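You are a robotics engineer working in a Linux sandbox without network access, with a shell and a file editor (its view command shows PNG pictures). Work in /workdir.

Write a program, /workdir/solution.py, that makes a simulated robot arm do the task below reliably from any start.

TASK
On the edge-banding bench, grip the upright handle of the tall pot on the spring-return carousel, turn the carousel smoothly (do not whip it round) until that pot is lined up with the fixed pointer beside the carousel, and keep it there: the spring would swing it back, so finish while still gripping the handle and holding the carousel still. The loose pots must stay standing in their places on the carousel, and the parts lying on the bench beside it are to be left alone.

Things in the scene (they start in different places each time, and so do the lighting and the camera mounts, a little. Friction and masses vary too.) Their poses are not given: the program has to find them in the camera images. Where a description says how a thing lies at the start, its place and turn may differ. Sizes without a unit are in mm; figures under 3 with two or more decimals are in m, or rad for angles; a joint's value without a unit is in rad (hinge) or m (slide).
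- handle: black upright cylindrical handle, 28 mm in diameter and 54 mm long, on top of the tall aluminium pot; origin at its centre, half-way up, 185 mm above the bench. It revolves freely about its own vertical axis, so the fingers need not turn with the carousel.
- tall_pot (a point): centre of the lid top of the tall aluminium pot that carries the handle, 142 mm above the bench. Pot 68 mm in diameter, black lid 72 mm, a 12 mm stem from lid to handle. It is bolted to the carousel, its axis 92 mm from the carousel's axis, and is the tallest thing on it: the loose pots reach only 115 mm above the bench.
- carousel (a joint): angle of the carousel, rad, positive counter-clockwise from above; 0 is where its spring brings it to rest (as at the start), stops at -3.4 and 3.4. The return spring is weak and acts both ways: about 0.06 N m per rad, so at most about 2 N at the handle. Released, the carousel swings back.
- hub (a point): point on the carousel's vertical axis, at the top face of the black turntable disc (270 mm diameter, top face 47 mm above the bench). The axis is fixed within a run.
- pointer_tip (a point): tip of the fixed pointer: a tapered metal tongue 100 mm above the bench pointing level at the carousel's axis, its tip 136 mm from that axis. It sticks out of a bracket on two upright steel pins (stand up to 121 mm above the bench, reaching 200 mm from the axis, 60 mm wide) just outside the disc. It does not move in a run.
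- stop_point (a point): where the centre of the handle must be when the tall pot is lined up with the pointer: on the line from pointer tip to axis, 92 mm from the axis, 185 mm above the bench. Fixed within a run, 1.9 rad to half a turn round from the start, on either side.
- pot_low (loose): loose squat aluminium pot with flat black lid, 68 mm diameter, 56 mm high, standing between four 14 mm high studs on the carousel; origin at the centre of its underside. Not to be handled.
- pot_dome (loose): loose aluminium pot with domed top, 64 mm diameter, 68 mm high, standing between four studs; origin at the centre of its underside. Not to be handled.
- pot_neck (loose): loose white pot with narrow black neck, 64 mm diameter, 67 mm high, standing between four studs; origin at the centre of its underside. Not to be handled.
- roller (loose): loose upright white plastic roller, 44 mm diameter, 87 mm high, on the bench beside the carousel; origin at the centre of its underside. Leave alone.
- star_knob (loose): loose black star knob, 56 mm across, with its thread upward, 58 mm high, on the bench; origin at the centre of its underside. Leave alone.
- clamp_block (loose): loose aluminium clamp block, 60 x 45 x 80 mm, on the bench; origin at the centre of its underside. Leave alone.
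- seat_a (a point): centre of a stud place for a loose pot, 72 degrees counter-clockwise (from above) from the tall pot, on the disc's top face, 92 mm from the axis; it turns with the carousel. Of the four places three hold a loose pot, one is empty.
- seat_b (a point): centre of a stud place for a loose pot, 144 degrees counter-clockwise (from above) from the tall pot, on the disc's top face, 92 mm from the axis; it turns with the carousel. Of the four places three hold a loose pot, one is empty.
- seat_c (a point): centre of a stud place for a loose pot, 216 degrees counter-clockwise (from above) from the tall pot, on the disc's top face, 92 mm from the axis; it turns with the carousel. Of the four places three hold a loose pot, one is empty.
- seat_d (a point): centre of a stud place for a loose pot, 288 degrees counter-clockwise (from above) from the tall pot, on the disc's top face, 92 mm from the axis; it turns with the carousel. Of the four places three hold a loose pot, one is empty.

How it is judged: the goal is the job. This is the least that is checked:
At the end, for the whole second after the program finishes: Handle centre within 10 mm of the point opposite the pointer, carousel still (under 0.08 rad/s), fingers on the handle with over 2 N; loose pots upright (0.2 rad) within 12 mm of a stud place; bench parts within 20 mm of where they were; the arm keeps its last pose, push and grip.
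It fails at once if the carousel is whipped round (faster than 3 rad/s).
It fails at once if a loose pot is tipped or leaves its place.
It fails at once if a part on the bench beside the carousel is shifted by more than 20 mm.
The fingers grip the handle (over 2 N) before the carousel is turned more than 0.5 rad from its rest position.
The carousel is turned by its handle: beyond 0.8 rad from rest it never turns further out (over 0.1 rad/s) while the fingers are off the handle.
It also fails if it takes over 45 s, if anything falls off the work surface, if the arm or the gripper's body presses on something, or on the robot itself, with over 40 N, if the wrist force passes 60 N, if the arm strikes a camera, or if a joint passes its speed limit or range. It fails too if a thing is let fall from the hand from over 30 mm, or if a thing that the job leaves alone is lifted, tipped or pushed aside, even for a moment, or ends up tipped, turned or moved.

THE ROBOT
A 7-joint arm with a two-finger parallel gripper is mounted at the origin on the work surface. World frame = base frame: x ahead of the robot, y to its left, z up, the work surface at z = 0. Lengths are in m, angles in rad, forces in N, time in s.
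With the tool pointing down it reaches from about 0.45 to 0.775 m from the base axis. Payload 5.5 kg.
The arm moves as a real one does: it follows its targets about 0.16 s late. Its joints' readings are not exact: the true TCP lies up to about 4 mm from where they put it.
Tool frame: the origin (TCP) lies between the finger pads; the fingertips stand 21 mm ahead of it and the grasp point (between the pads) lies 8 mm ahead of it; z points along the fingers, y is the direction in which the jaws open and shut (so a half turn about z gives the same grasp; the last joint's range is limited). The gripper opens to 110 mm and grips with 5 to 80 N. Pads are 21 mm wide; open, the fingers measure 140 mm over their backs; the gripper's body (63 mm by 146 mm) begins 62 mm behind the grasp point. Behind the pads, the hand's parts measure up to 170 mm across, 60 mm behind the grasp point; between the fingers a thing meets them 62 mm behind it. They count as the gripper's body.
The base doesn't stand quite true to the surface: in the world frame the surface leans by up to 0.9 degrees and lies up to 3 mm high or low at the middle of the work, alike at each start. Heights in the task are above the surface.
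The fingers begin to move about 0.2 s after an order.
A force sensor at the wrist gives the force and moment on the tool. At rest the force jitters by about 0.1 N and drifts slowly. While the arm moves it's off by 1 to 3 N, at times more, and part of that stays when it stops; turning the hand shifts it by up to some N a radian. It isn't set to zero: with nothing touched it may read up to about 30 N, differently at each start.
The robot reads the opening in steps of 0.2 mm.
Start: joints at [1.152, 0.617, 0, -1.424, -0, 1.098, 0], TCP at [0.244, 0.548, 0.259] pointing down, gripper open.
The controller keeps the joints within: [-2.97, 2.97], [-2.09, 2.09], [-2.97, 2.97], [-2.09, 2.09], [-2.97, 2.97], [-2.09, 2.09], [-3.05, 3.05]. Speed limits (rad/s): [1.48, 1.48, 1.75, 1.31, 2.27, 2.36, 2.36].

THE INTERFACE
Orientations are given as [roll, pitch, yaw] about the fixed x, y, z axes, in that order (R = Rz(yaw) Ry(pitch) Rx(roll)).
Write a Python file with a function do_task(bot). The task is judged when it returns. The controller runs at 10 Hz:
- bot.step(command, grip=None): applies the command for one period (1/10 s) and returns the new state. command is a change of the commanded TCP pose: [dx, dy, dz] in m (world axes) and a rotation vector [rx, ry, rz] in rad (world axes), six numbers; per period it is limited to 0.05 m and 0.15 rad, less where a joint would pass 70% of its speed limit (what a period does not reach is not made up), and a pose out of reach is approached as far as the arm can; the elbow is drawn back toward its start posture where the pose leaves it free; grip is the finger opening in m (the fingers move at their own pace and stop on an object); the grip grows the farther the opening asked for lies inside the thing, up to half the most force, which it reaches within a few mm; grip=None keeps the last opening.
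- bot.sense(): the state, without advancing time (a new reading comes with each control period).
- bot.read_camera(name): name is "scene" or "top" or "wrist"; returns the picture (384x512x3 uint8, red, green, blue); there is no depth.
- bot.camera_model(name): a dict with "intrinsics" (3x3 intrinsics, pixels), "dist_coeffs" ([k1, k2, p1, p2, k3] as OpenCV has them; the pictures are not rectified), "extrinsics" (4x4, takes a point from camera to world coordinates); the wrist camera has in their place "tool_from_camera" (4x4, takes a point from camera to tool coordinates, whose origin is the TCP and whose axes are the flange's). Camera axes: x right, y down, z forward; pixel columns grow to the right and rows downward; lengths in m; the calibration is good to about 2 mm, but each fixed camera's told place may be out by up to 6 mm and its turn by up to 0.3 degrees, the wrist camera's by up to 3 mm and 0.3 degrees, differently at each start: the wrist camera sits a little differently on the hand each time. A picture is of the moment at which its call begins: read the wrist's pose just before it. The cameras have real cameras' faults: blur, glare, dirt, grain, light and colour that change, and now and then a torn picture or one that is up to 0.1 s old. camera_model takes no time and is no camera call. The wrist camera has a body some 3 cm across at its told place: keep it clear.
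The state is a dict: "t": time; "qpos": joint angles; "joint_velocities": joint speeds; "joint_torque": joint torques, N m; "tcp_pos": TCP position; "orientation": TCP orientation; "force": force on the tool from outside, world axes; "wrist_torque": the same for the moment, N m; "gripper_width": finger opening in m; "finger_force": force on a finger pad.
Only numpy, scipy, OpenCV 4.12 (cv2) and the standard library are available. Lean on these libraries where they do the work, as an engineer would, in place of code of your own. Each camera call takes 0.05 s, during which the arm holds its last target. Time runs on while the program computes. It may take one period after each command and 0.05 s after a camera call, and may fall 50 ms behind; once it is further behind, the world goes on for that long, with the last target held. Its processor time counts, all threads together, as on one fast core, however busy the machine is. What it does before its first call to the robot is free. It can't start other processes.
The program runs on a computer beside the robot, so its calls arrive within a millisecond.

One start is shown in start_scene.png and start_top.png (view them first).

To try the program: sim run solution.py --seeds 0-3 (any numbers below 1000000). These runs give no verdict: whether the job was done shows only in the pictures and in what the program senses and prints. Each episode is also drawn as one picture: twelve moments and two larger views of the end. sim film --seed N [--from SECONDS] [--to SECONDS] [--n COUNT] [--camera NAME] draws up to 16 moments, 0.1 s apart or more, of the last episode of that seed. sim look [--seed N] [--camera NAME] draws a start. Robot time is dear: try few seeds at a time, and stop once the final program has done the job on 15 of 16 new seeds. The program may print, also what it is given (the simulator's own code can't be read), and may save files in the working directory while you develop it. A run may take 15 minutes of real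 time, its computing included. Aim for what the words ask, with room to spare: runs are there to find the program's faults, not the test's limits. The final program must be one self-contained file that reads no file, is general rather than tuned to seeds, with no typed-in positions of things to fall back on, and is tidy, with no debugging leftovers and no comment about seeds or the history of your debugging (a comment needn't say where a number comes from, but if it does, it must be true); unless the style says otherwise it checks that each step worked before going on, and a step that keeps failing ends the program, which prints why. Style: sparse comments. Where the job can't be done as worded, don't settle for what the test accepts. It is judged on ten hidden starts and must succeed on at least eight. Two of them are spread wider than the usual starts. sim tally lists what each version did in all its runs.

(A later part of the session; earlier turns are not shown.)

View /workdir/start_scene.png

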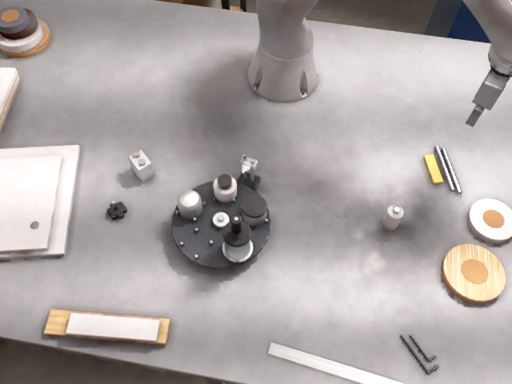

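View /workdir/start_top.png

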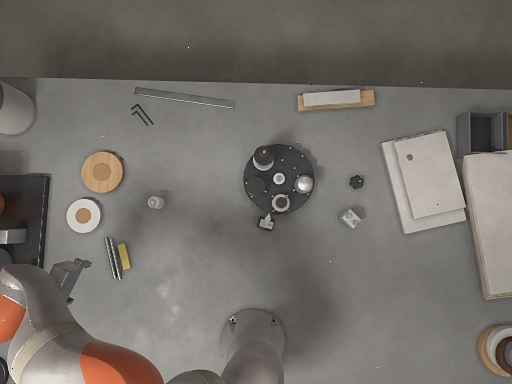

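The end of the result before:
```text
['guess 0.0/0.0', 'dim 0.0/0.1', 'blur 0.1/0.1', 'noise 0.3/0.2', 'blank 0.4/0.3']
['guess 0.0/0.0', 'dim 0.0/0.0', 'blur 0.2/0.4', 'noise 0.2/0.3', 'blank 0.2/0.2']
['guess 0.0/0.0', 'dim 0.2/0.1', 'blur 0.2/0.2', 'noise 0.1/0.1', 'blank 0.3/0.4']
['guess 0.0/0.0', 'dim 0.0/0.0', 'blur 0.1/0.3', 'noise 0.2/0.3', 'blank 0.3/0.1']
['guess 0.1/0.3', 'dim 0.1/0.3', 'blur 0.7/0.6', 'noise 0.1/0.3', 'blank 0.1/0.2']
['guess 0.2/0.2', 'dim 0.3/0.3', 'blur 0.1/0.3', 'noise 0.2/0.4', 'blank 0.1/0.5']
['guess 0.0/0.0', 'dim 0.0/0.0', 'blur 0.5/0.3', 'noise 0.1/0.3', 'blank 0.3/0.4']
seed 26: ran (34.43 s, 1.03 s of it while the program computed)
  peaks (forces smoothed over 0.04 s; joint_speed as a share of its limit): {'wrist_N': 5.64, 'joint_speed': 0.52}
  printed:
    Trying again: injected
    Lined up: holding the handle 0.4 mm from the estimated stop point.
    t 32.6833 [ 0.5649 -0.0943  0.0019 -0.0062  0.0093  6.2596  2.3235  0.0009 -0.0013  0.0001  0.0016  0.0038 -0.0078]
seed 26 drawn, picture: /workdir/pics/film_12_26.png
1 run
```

```bash
cd /workdir; sim run solution.py --seeds 100-107
```

```text
seed 100: ran (22.96 s, 0.61 s of it while the program computed)
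  peaks (forces smoothed over 0.04 s; joint_speed as a share of its limit): {'wrist_N': 6.43, 'joint_speed': 0.48}
  printed:
    Lined up: holding the handle 0.6 mm from the estimated stop point.
seed 101: ran (23.57 s, 0.53 s of it while the program computed)
  peaks (forces smoothed over 0.04 s; joint_speed as a share of its limit): {'wrist_N': 6.81, 'joint_speed': 0.47}
  printed:
    Lined up: holding the handle 0.5 mm from the estimated stop point.
seed 102: ran (23.67 s, 0.72 s of it while the program computed)
  peaks (forces smoothed over 0.04 s; joint_speed as a share of its limit): {'wrist_N': 5.73, 'joint_speed': 0.48}
  printed:
    Lined up: holding the handle 0.3 mm from the estimated stop point.
seed 103: ran (24.92 s, 0.37 s of it while the program computed)
  peaks (forces smoothed over 0.04 s; joint_speed as a share of its limit): {'wrist_N': 5.53, 'joint_speed': 0.48}
  printed:
    Lined up: holding the handle 0.2 mm from the estimated stop point.
seed 104: ran (22.92 s, 0.78 s of it while the program computed)
  peaks (forces smoothed over 0.04 s; joint_speed as a share of its limit): {'wrist_N': 6.64, 'joint_speed': 0.49}
  printed:
    Lined up: holding the handle 0.2 mm from the estimated stop point.
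seed 105: ran (24.57 s, 0.82 s of it while the program computed)
  peaks (forces smoothed over 0.04 s; joint_speed as a share of its limit): {'wrist_N': 7.58, 'joint_speed': 0.47}
  printed:
    Lined up: holding the handle 0.5 mm from the estimated stop point.
seed 106: ran (22.76 s, 0.41 s of it while the program computed)
  peaks (forces smoothed over 0.04 s; joint_speed as a share of its limit): {'wrist_N': 5.72, 'joint_speed': 0.47}
  printed:
    Lined up: holding the handle 0.6 mm from the estimated stop point.
seed 107: ran (24.52 s, 0.68 s of it while the program computed)
  peaks (forces smoothed over 0.04 s; joint_speed as a share of its limit): {'wrist_N': 7.23, 'joint_speed': 0.48}
  printed:
    Lined up: holding the handle 0.7 mm from the estimated stop point.
seed 100 drawn, picture: /workdir/pics/film_20_100.png
seed 101 drawn, picture: /workdir/pics/film_20_101.png
seed 102 drawn, picture: /workdir/pics/film_20_102.png
seed 103 drawn, picture: /workdir/pics/film_20_103.png
seed 104 drawn, picture: /workdir/pics/film_20_104.png
seed 105 drawn, picture: /workdir/pics/film_20_105.png
seed 106 drawn, picture: /workdir/pics/film_20_106.png
seed 107 drawn, picture: /workdir/pics/film_20_107.png
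8 run
```

```bash
cd /workdir; sim run solution.py --seeds 108-115 | grep -v drawn
cat > ends.py <<'E'
import cv2,glob,numpy as np
for k in range(4):
    rows=[]
    for s in range(100+4*k,104+4*k):
        im=cv2.imread(glob.glob(f'pics/film_*_{s}.png')[0])
        a=cv2.resize(im[40:225,20:260],(584,450),interpolation=cv2.INTER_CUBIC);b=cv2.resize(im[490:675,920:1160],(584,450),interpolation=cv2.INTER_CUBIC)
        r=np.hstack([a,b,im[675:1125,:600]]);cv2.putText(r,str(s),(5,30),0,1,(0,255,255),2);rows.append(r)
    cv2.imwrite(f'e{k}.png',np.vstack(rows))
E
python3 ends.py
```

View /workdir/e0.png

View /workdir/e1.png

View /workdir/e2.png

View /workdir/e3.png

```text
seed 108: ran (24.52 s, 0.57 s of it while the program computed)
  peaks (forces smoothed over 0.04 s; joint_speed as a share of its limit): {'wrist_N': 7.57, 'joint_speed': 0.47}
  printed:
    Lined up: holding the handle 1.2 mm from the estimated stop point.
seed 109: ran (23.56 s, 0.61 s of it while the program computed)
  peaks (forces smoothed over 0.04 s; joint_speed as a share of its limit): {'wrist_N': 6.29, 'joint_speed': 0.47}
  printed:
    Lined up: holding the handle 0.3 mm from the estimated stop point.
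seed 110: ran (24.45 s, 0.5 s of it while the program computed)
  peaks (forces smoothed over 0.04 s; joint_speed as a share of its limit): {'wrist_N': 6.56, 'joint_speed': 0.48}
  printed:
    Lined up: holding the handle 0.2 mm from the estimated stop point.
seed 111: ran (22.11 s, 0.56 s of it while the program computed)
  peaks (forces smoothed over 0.04 s; joint_speed as a share of its limit): {'wrist_N': 5.04, 'joint_speed': 0.62}
  printed:
    Lined up: holding the handle 0.3 mm from the estimated stop point.
seed 112: ran (22.35 s, 0.5 s of it while the program computed)
  peaks (forces smoothed over 0.04 s; joint_speed as a share of its limit): {'wrist_N': 6.18, 'joint_speed': 0.54}
  printed:
    Lined up: holding the handle 0.5 mm from the estimated stop point.
seed 113: ran (22.82 s, 0.57 s of it while the program computed)
  peaks (forces smoothed over 0.04 s; joint_speed as a share of its limit): {'wrist_N': 7.14, 'joint_speed': 0.48}
  printed:
    Lined up: holding the handle 0.5 mm from the estimated stop point.
seed 114: ran (25.14 s, 0.49 s of it while the program computed)
  peaks (forces smoothed over 0.04 s; joint_speed as a share of its limit): {'wrist_N': 5.25, 'joint_speed': 0.48}
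  printed:
    Lined up: holding the handle 0.6 mm from the estimated stop point.
seed 115: ran (24.94 s, 0.49 s of it while the program computed)
  peaks (forces smoothed over 0.04 s; joint_speed as a share of its limit): {'wrist_N': 4.69, 'joint_speed': 0.47}
  printed:
    Lined up: holding the handle 0.1 mm from the estimated stop point.
8 run
```

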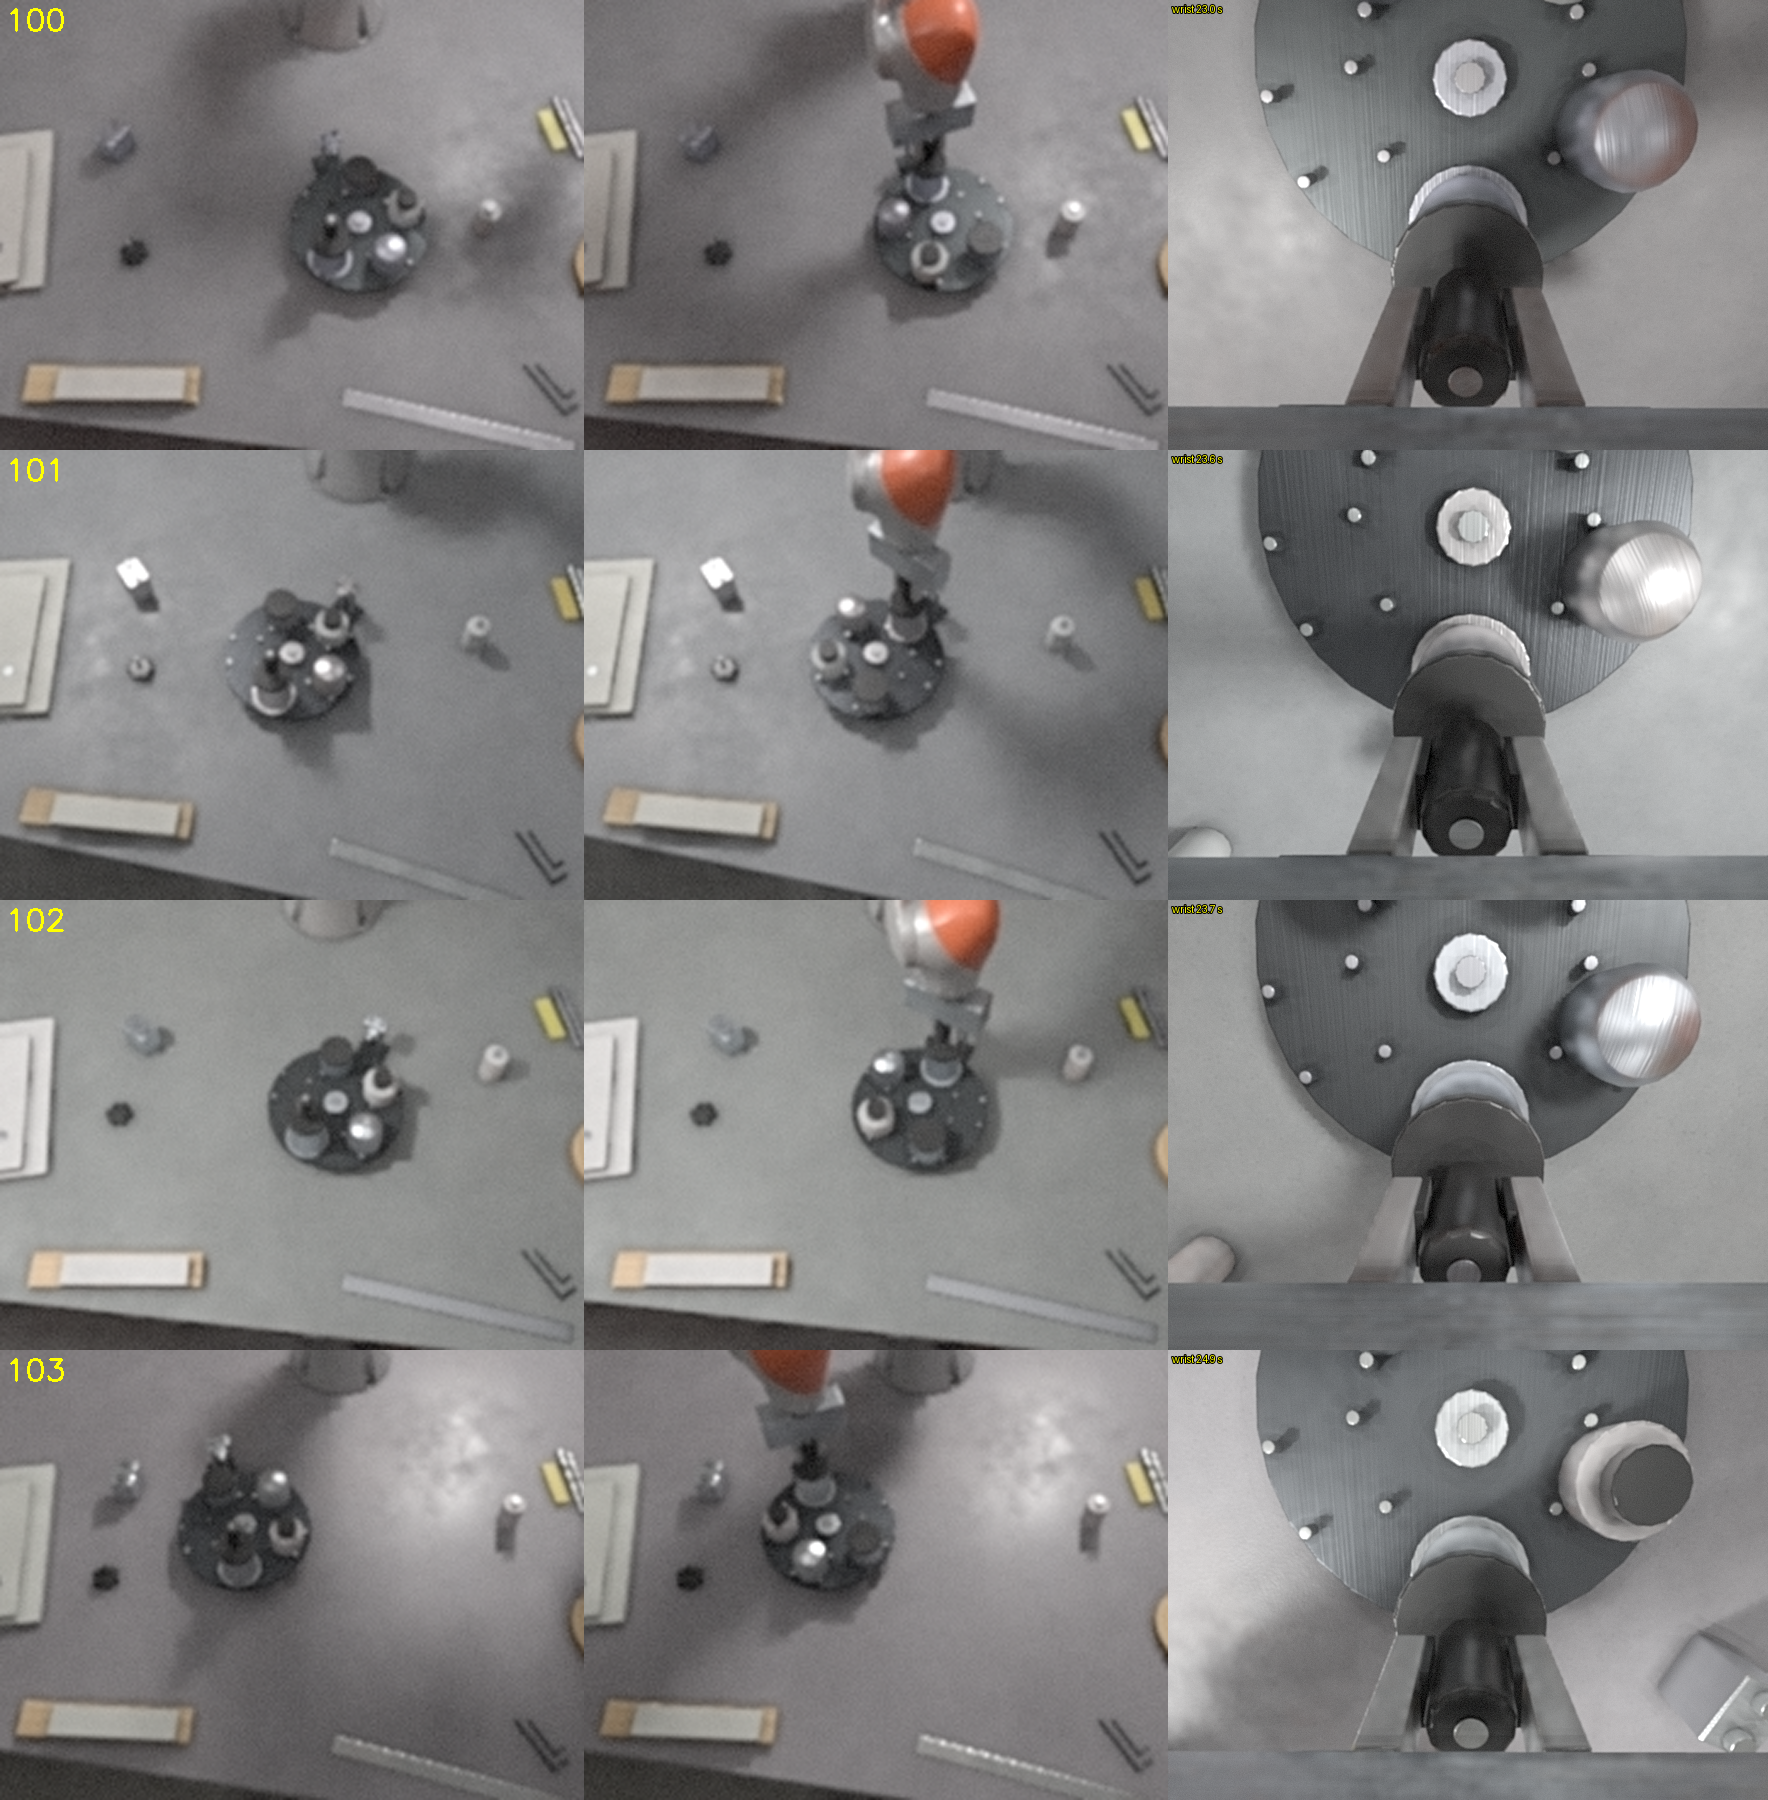

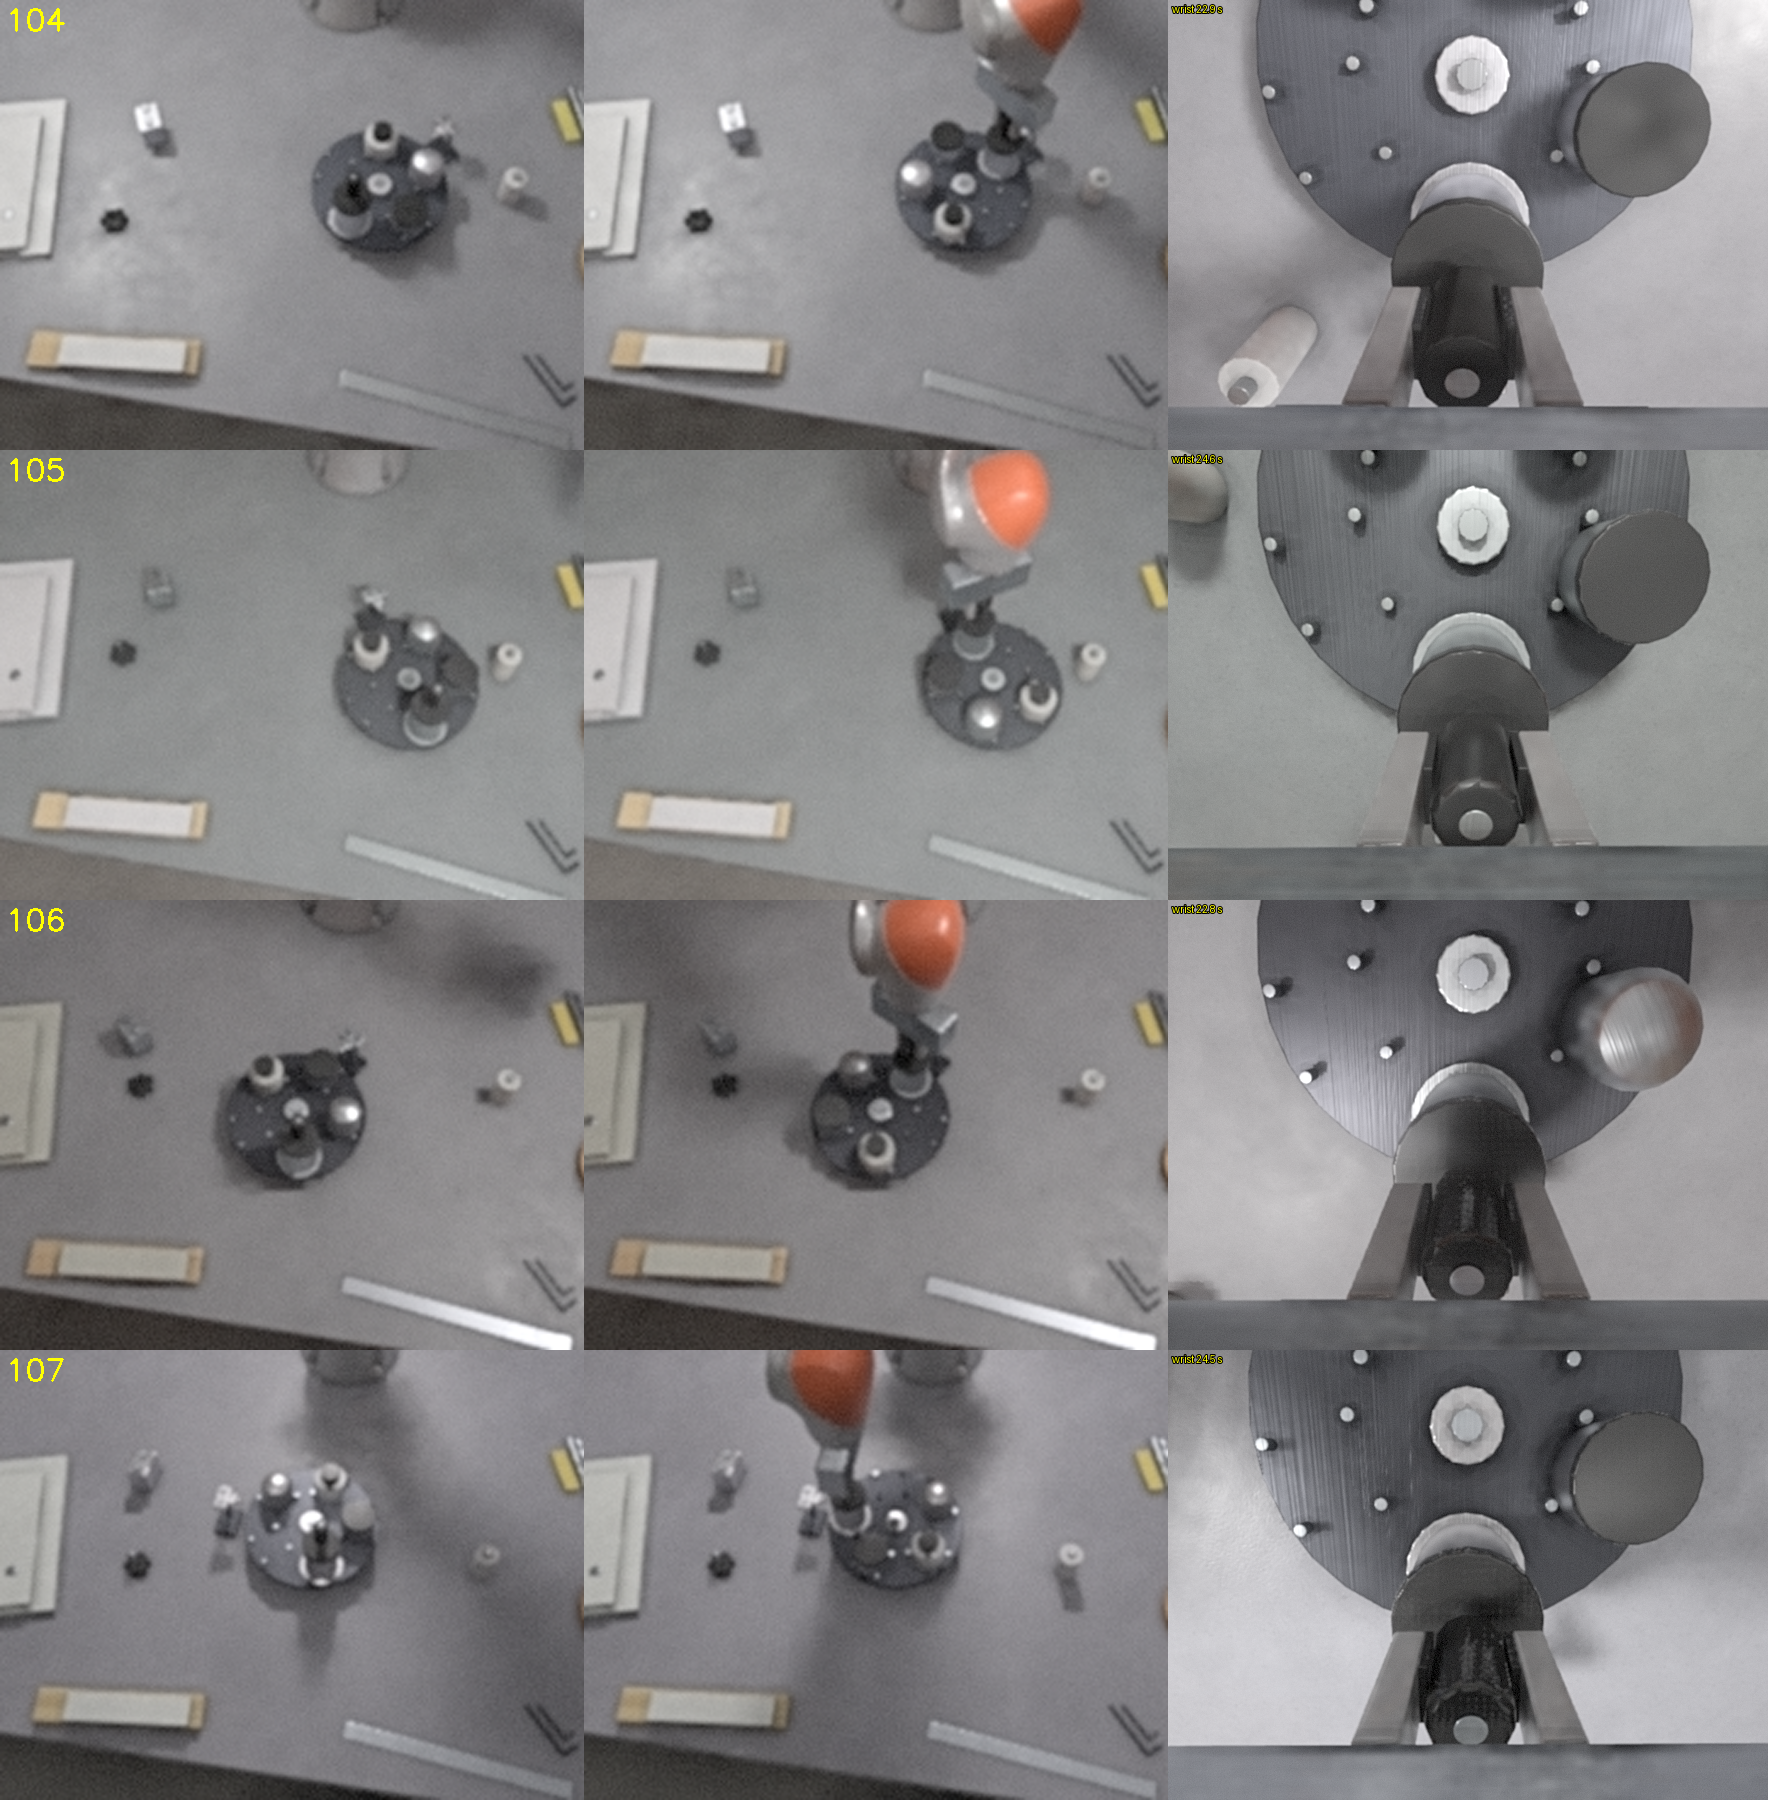

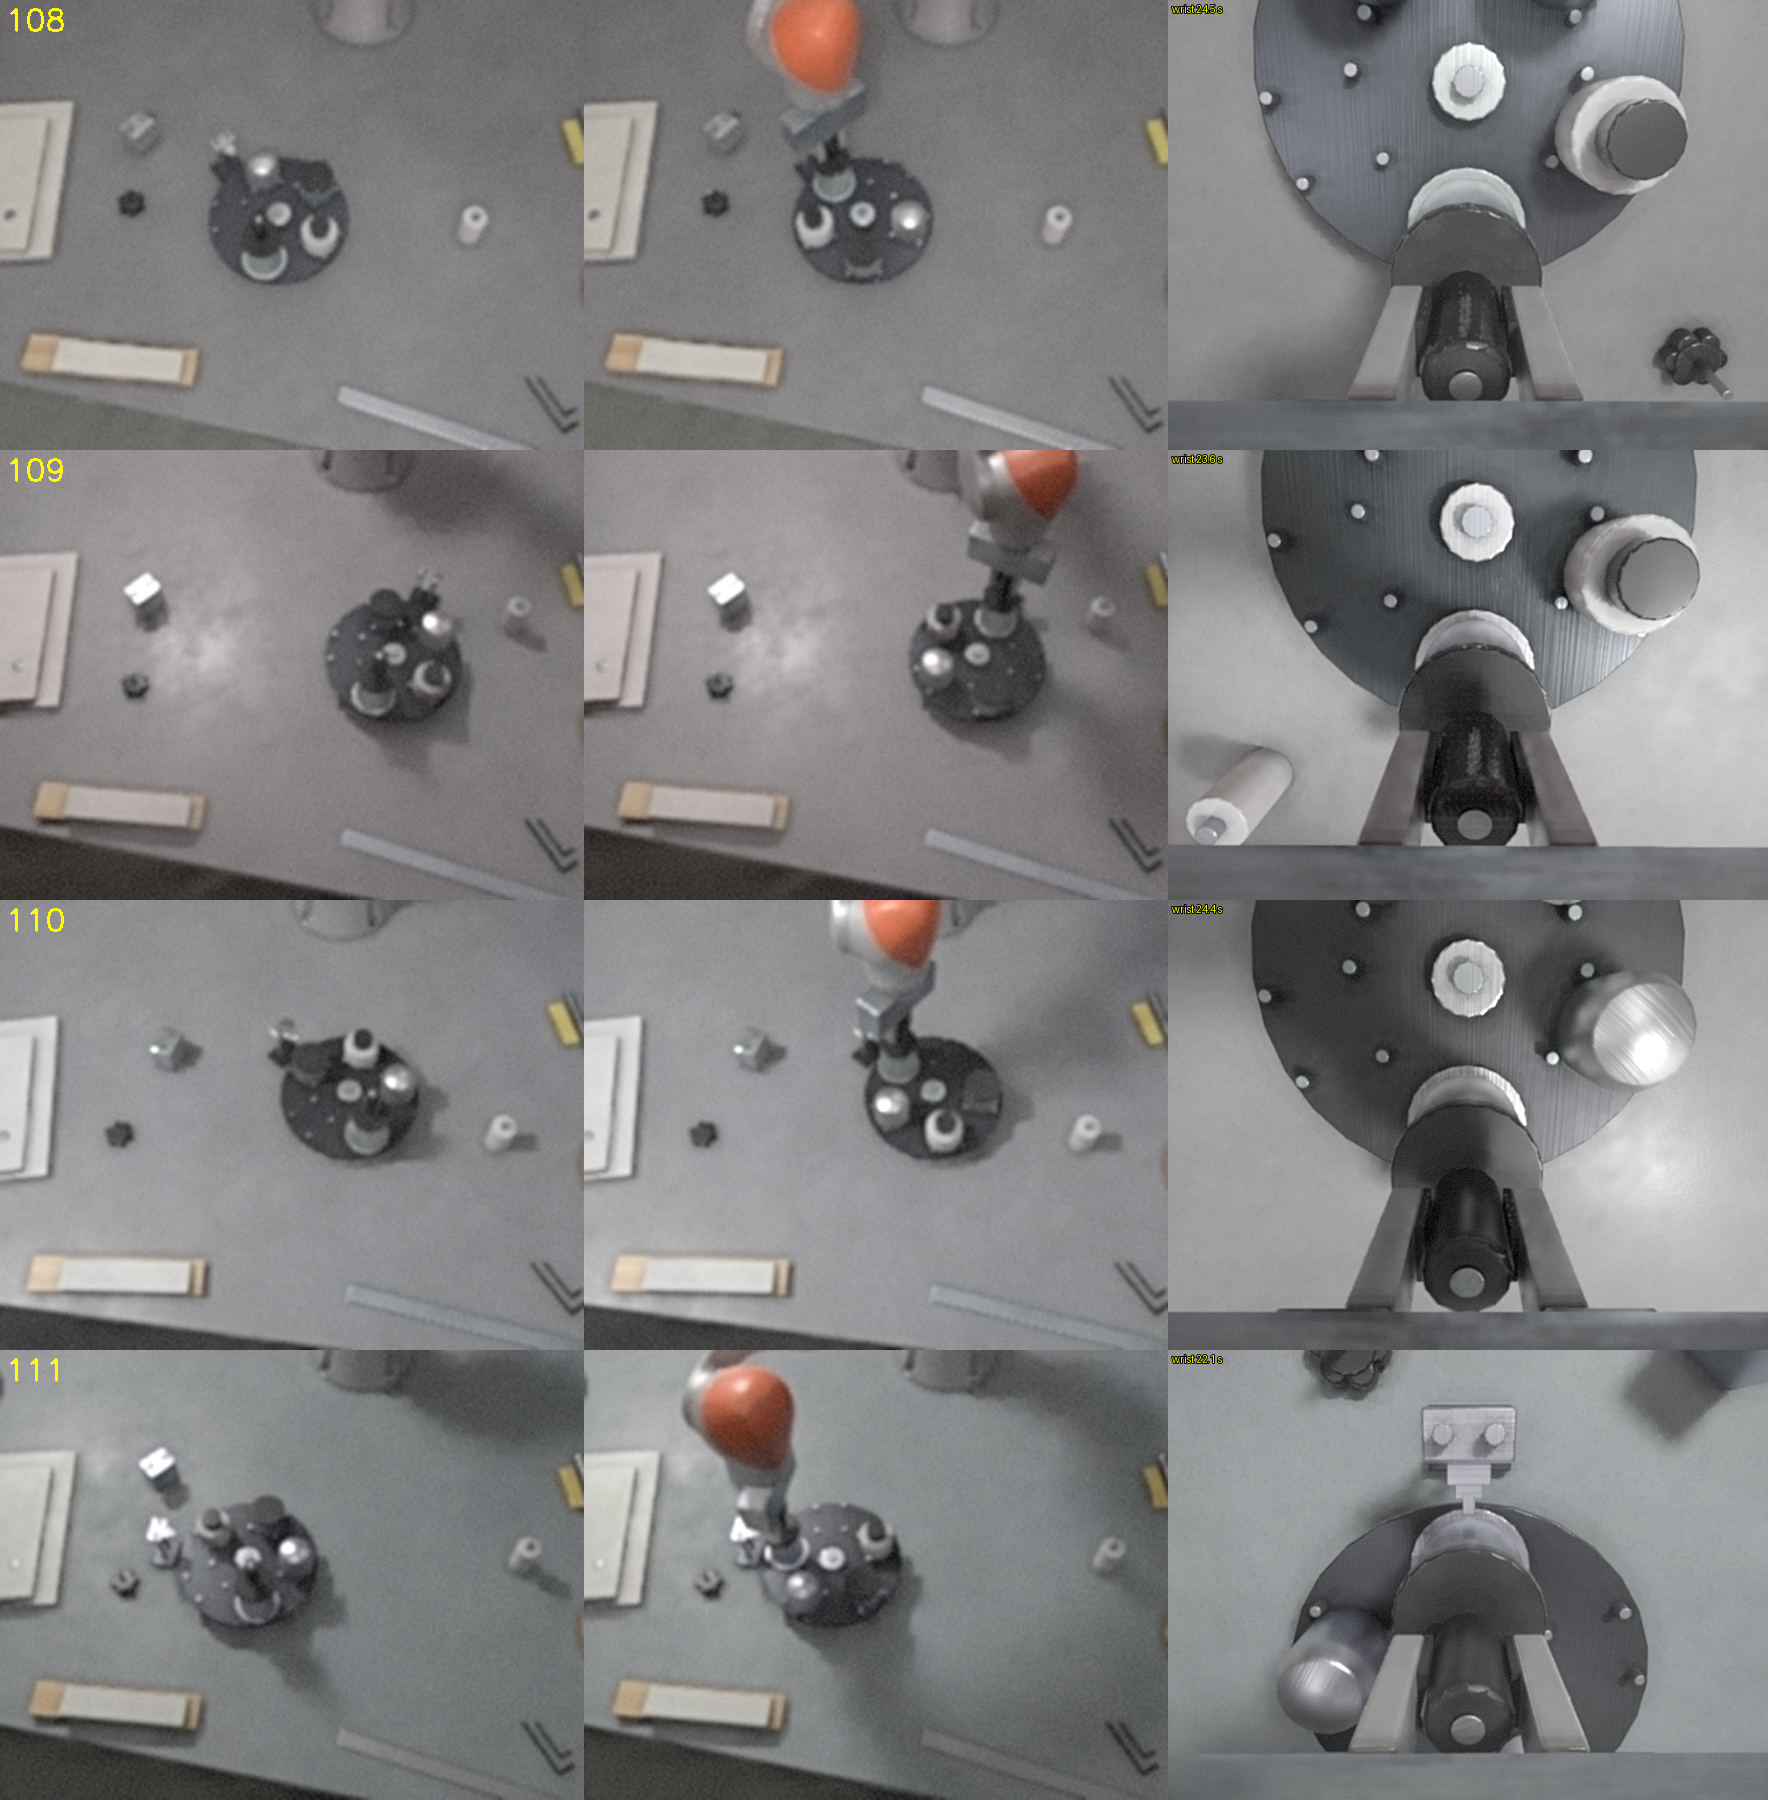

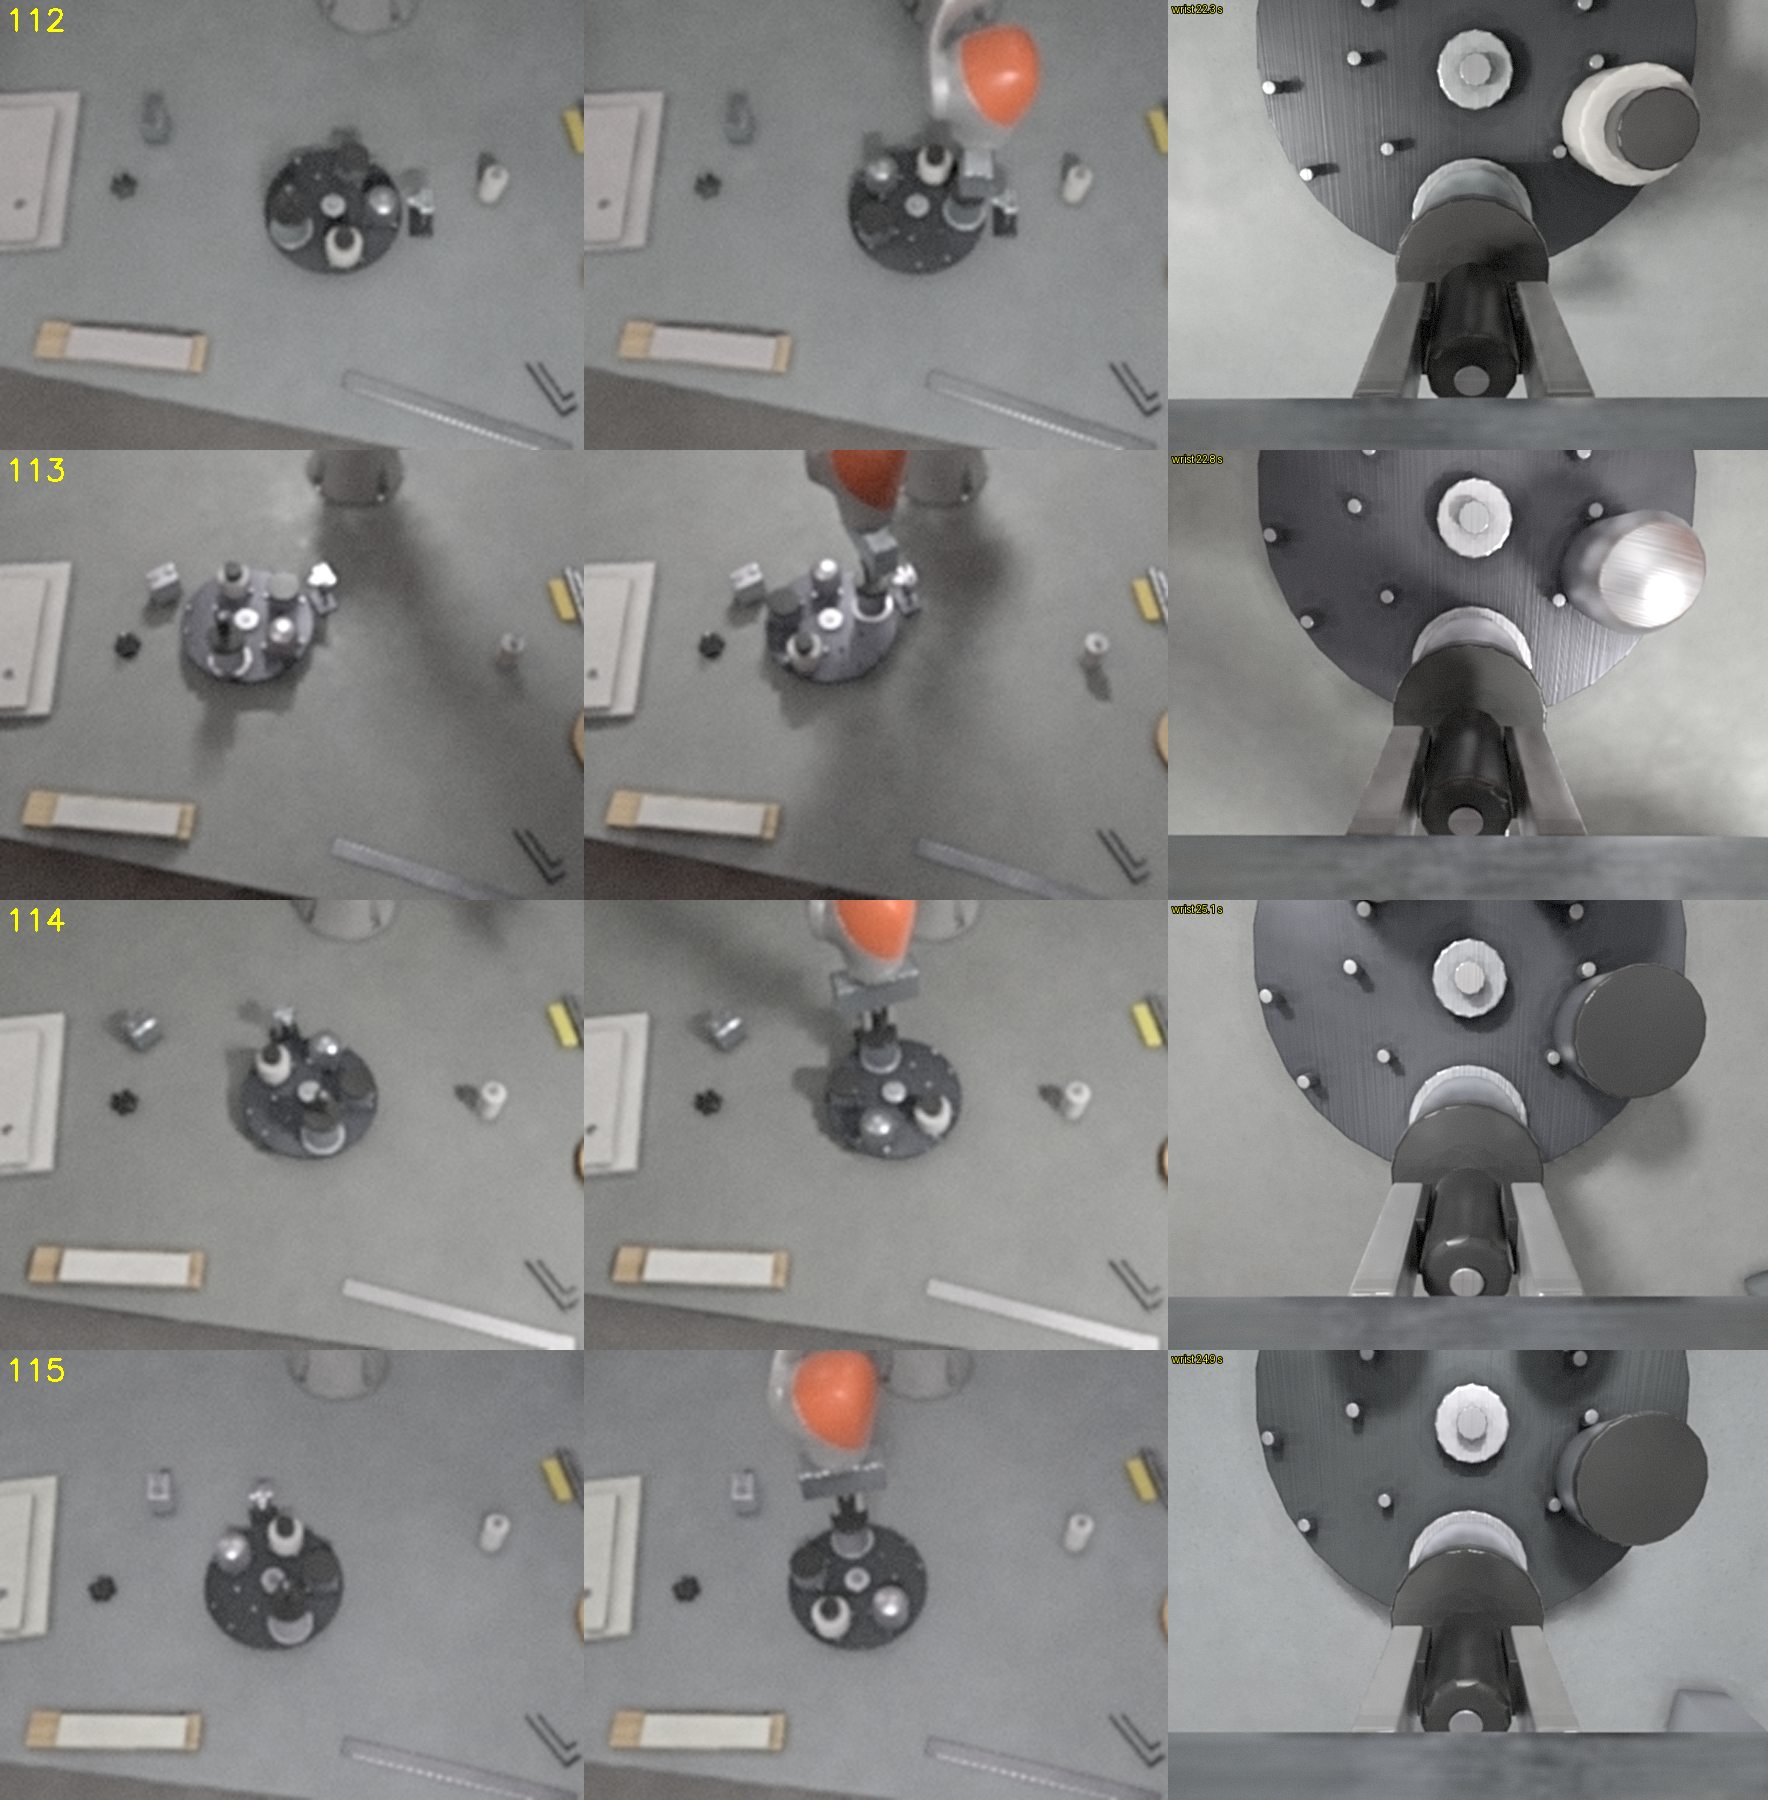

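```bash
cd /workdir; mkdir -p scratch; mv collect.py probe.py mont.py geo.py off.py dims.py conv.py stress.py co.py ends.py fin.py logs.py dev.py tail.txt m?.png e?.png g.png data looks scratch/; rm -rf __pycache__; ls; sim tally; grep -n "print\|open(\|seed" solution.py
```

```text
pics
scratch
solution.py
start_scene.png
start_top.png
version 1, probe.py: 1 runs, on seeds 0; peak wrist force 0 N, highest fall 0 mm, largest shift of a thing to be left alone 0 mm
version 2, collect.py: 3 runs, on seeds 0-2; peak wrist force 2 N, highest fall 0 mm, largest shift of a thing to be left alone 0 mm
version 3, dev.py: 2 runs, on seeds 0-1; peak wrist force 5 N, highest fall 0 mm, largest shift of a thing to be left alone 0 mm
version 4, dev.py: 5 runs, on seeds 2-6; peak wrist force 8 N, highest fall 0 mm, largest shift of a thing to be left alone 0 mm
version 5, dev.py: 1 runs, on seeds 26; peak wrist force 6 N, highest fall 0 mm, largest shift of a thing to be left alone 0 mm
version 6, solution.py as it stands: 16 runs, on seeds 100-115; peak wrist force 8 N, highest fall 0 mm, largest shift of a thing to be left alone 0 mm
359:            print(f"Trying again: {failure}")
430:    print(f"Lined up: holding the handle {miss * 1000:.1f} mm from the estimated stop point.")
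452:        print(f"Stopped: {failure}")
```

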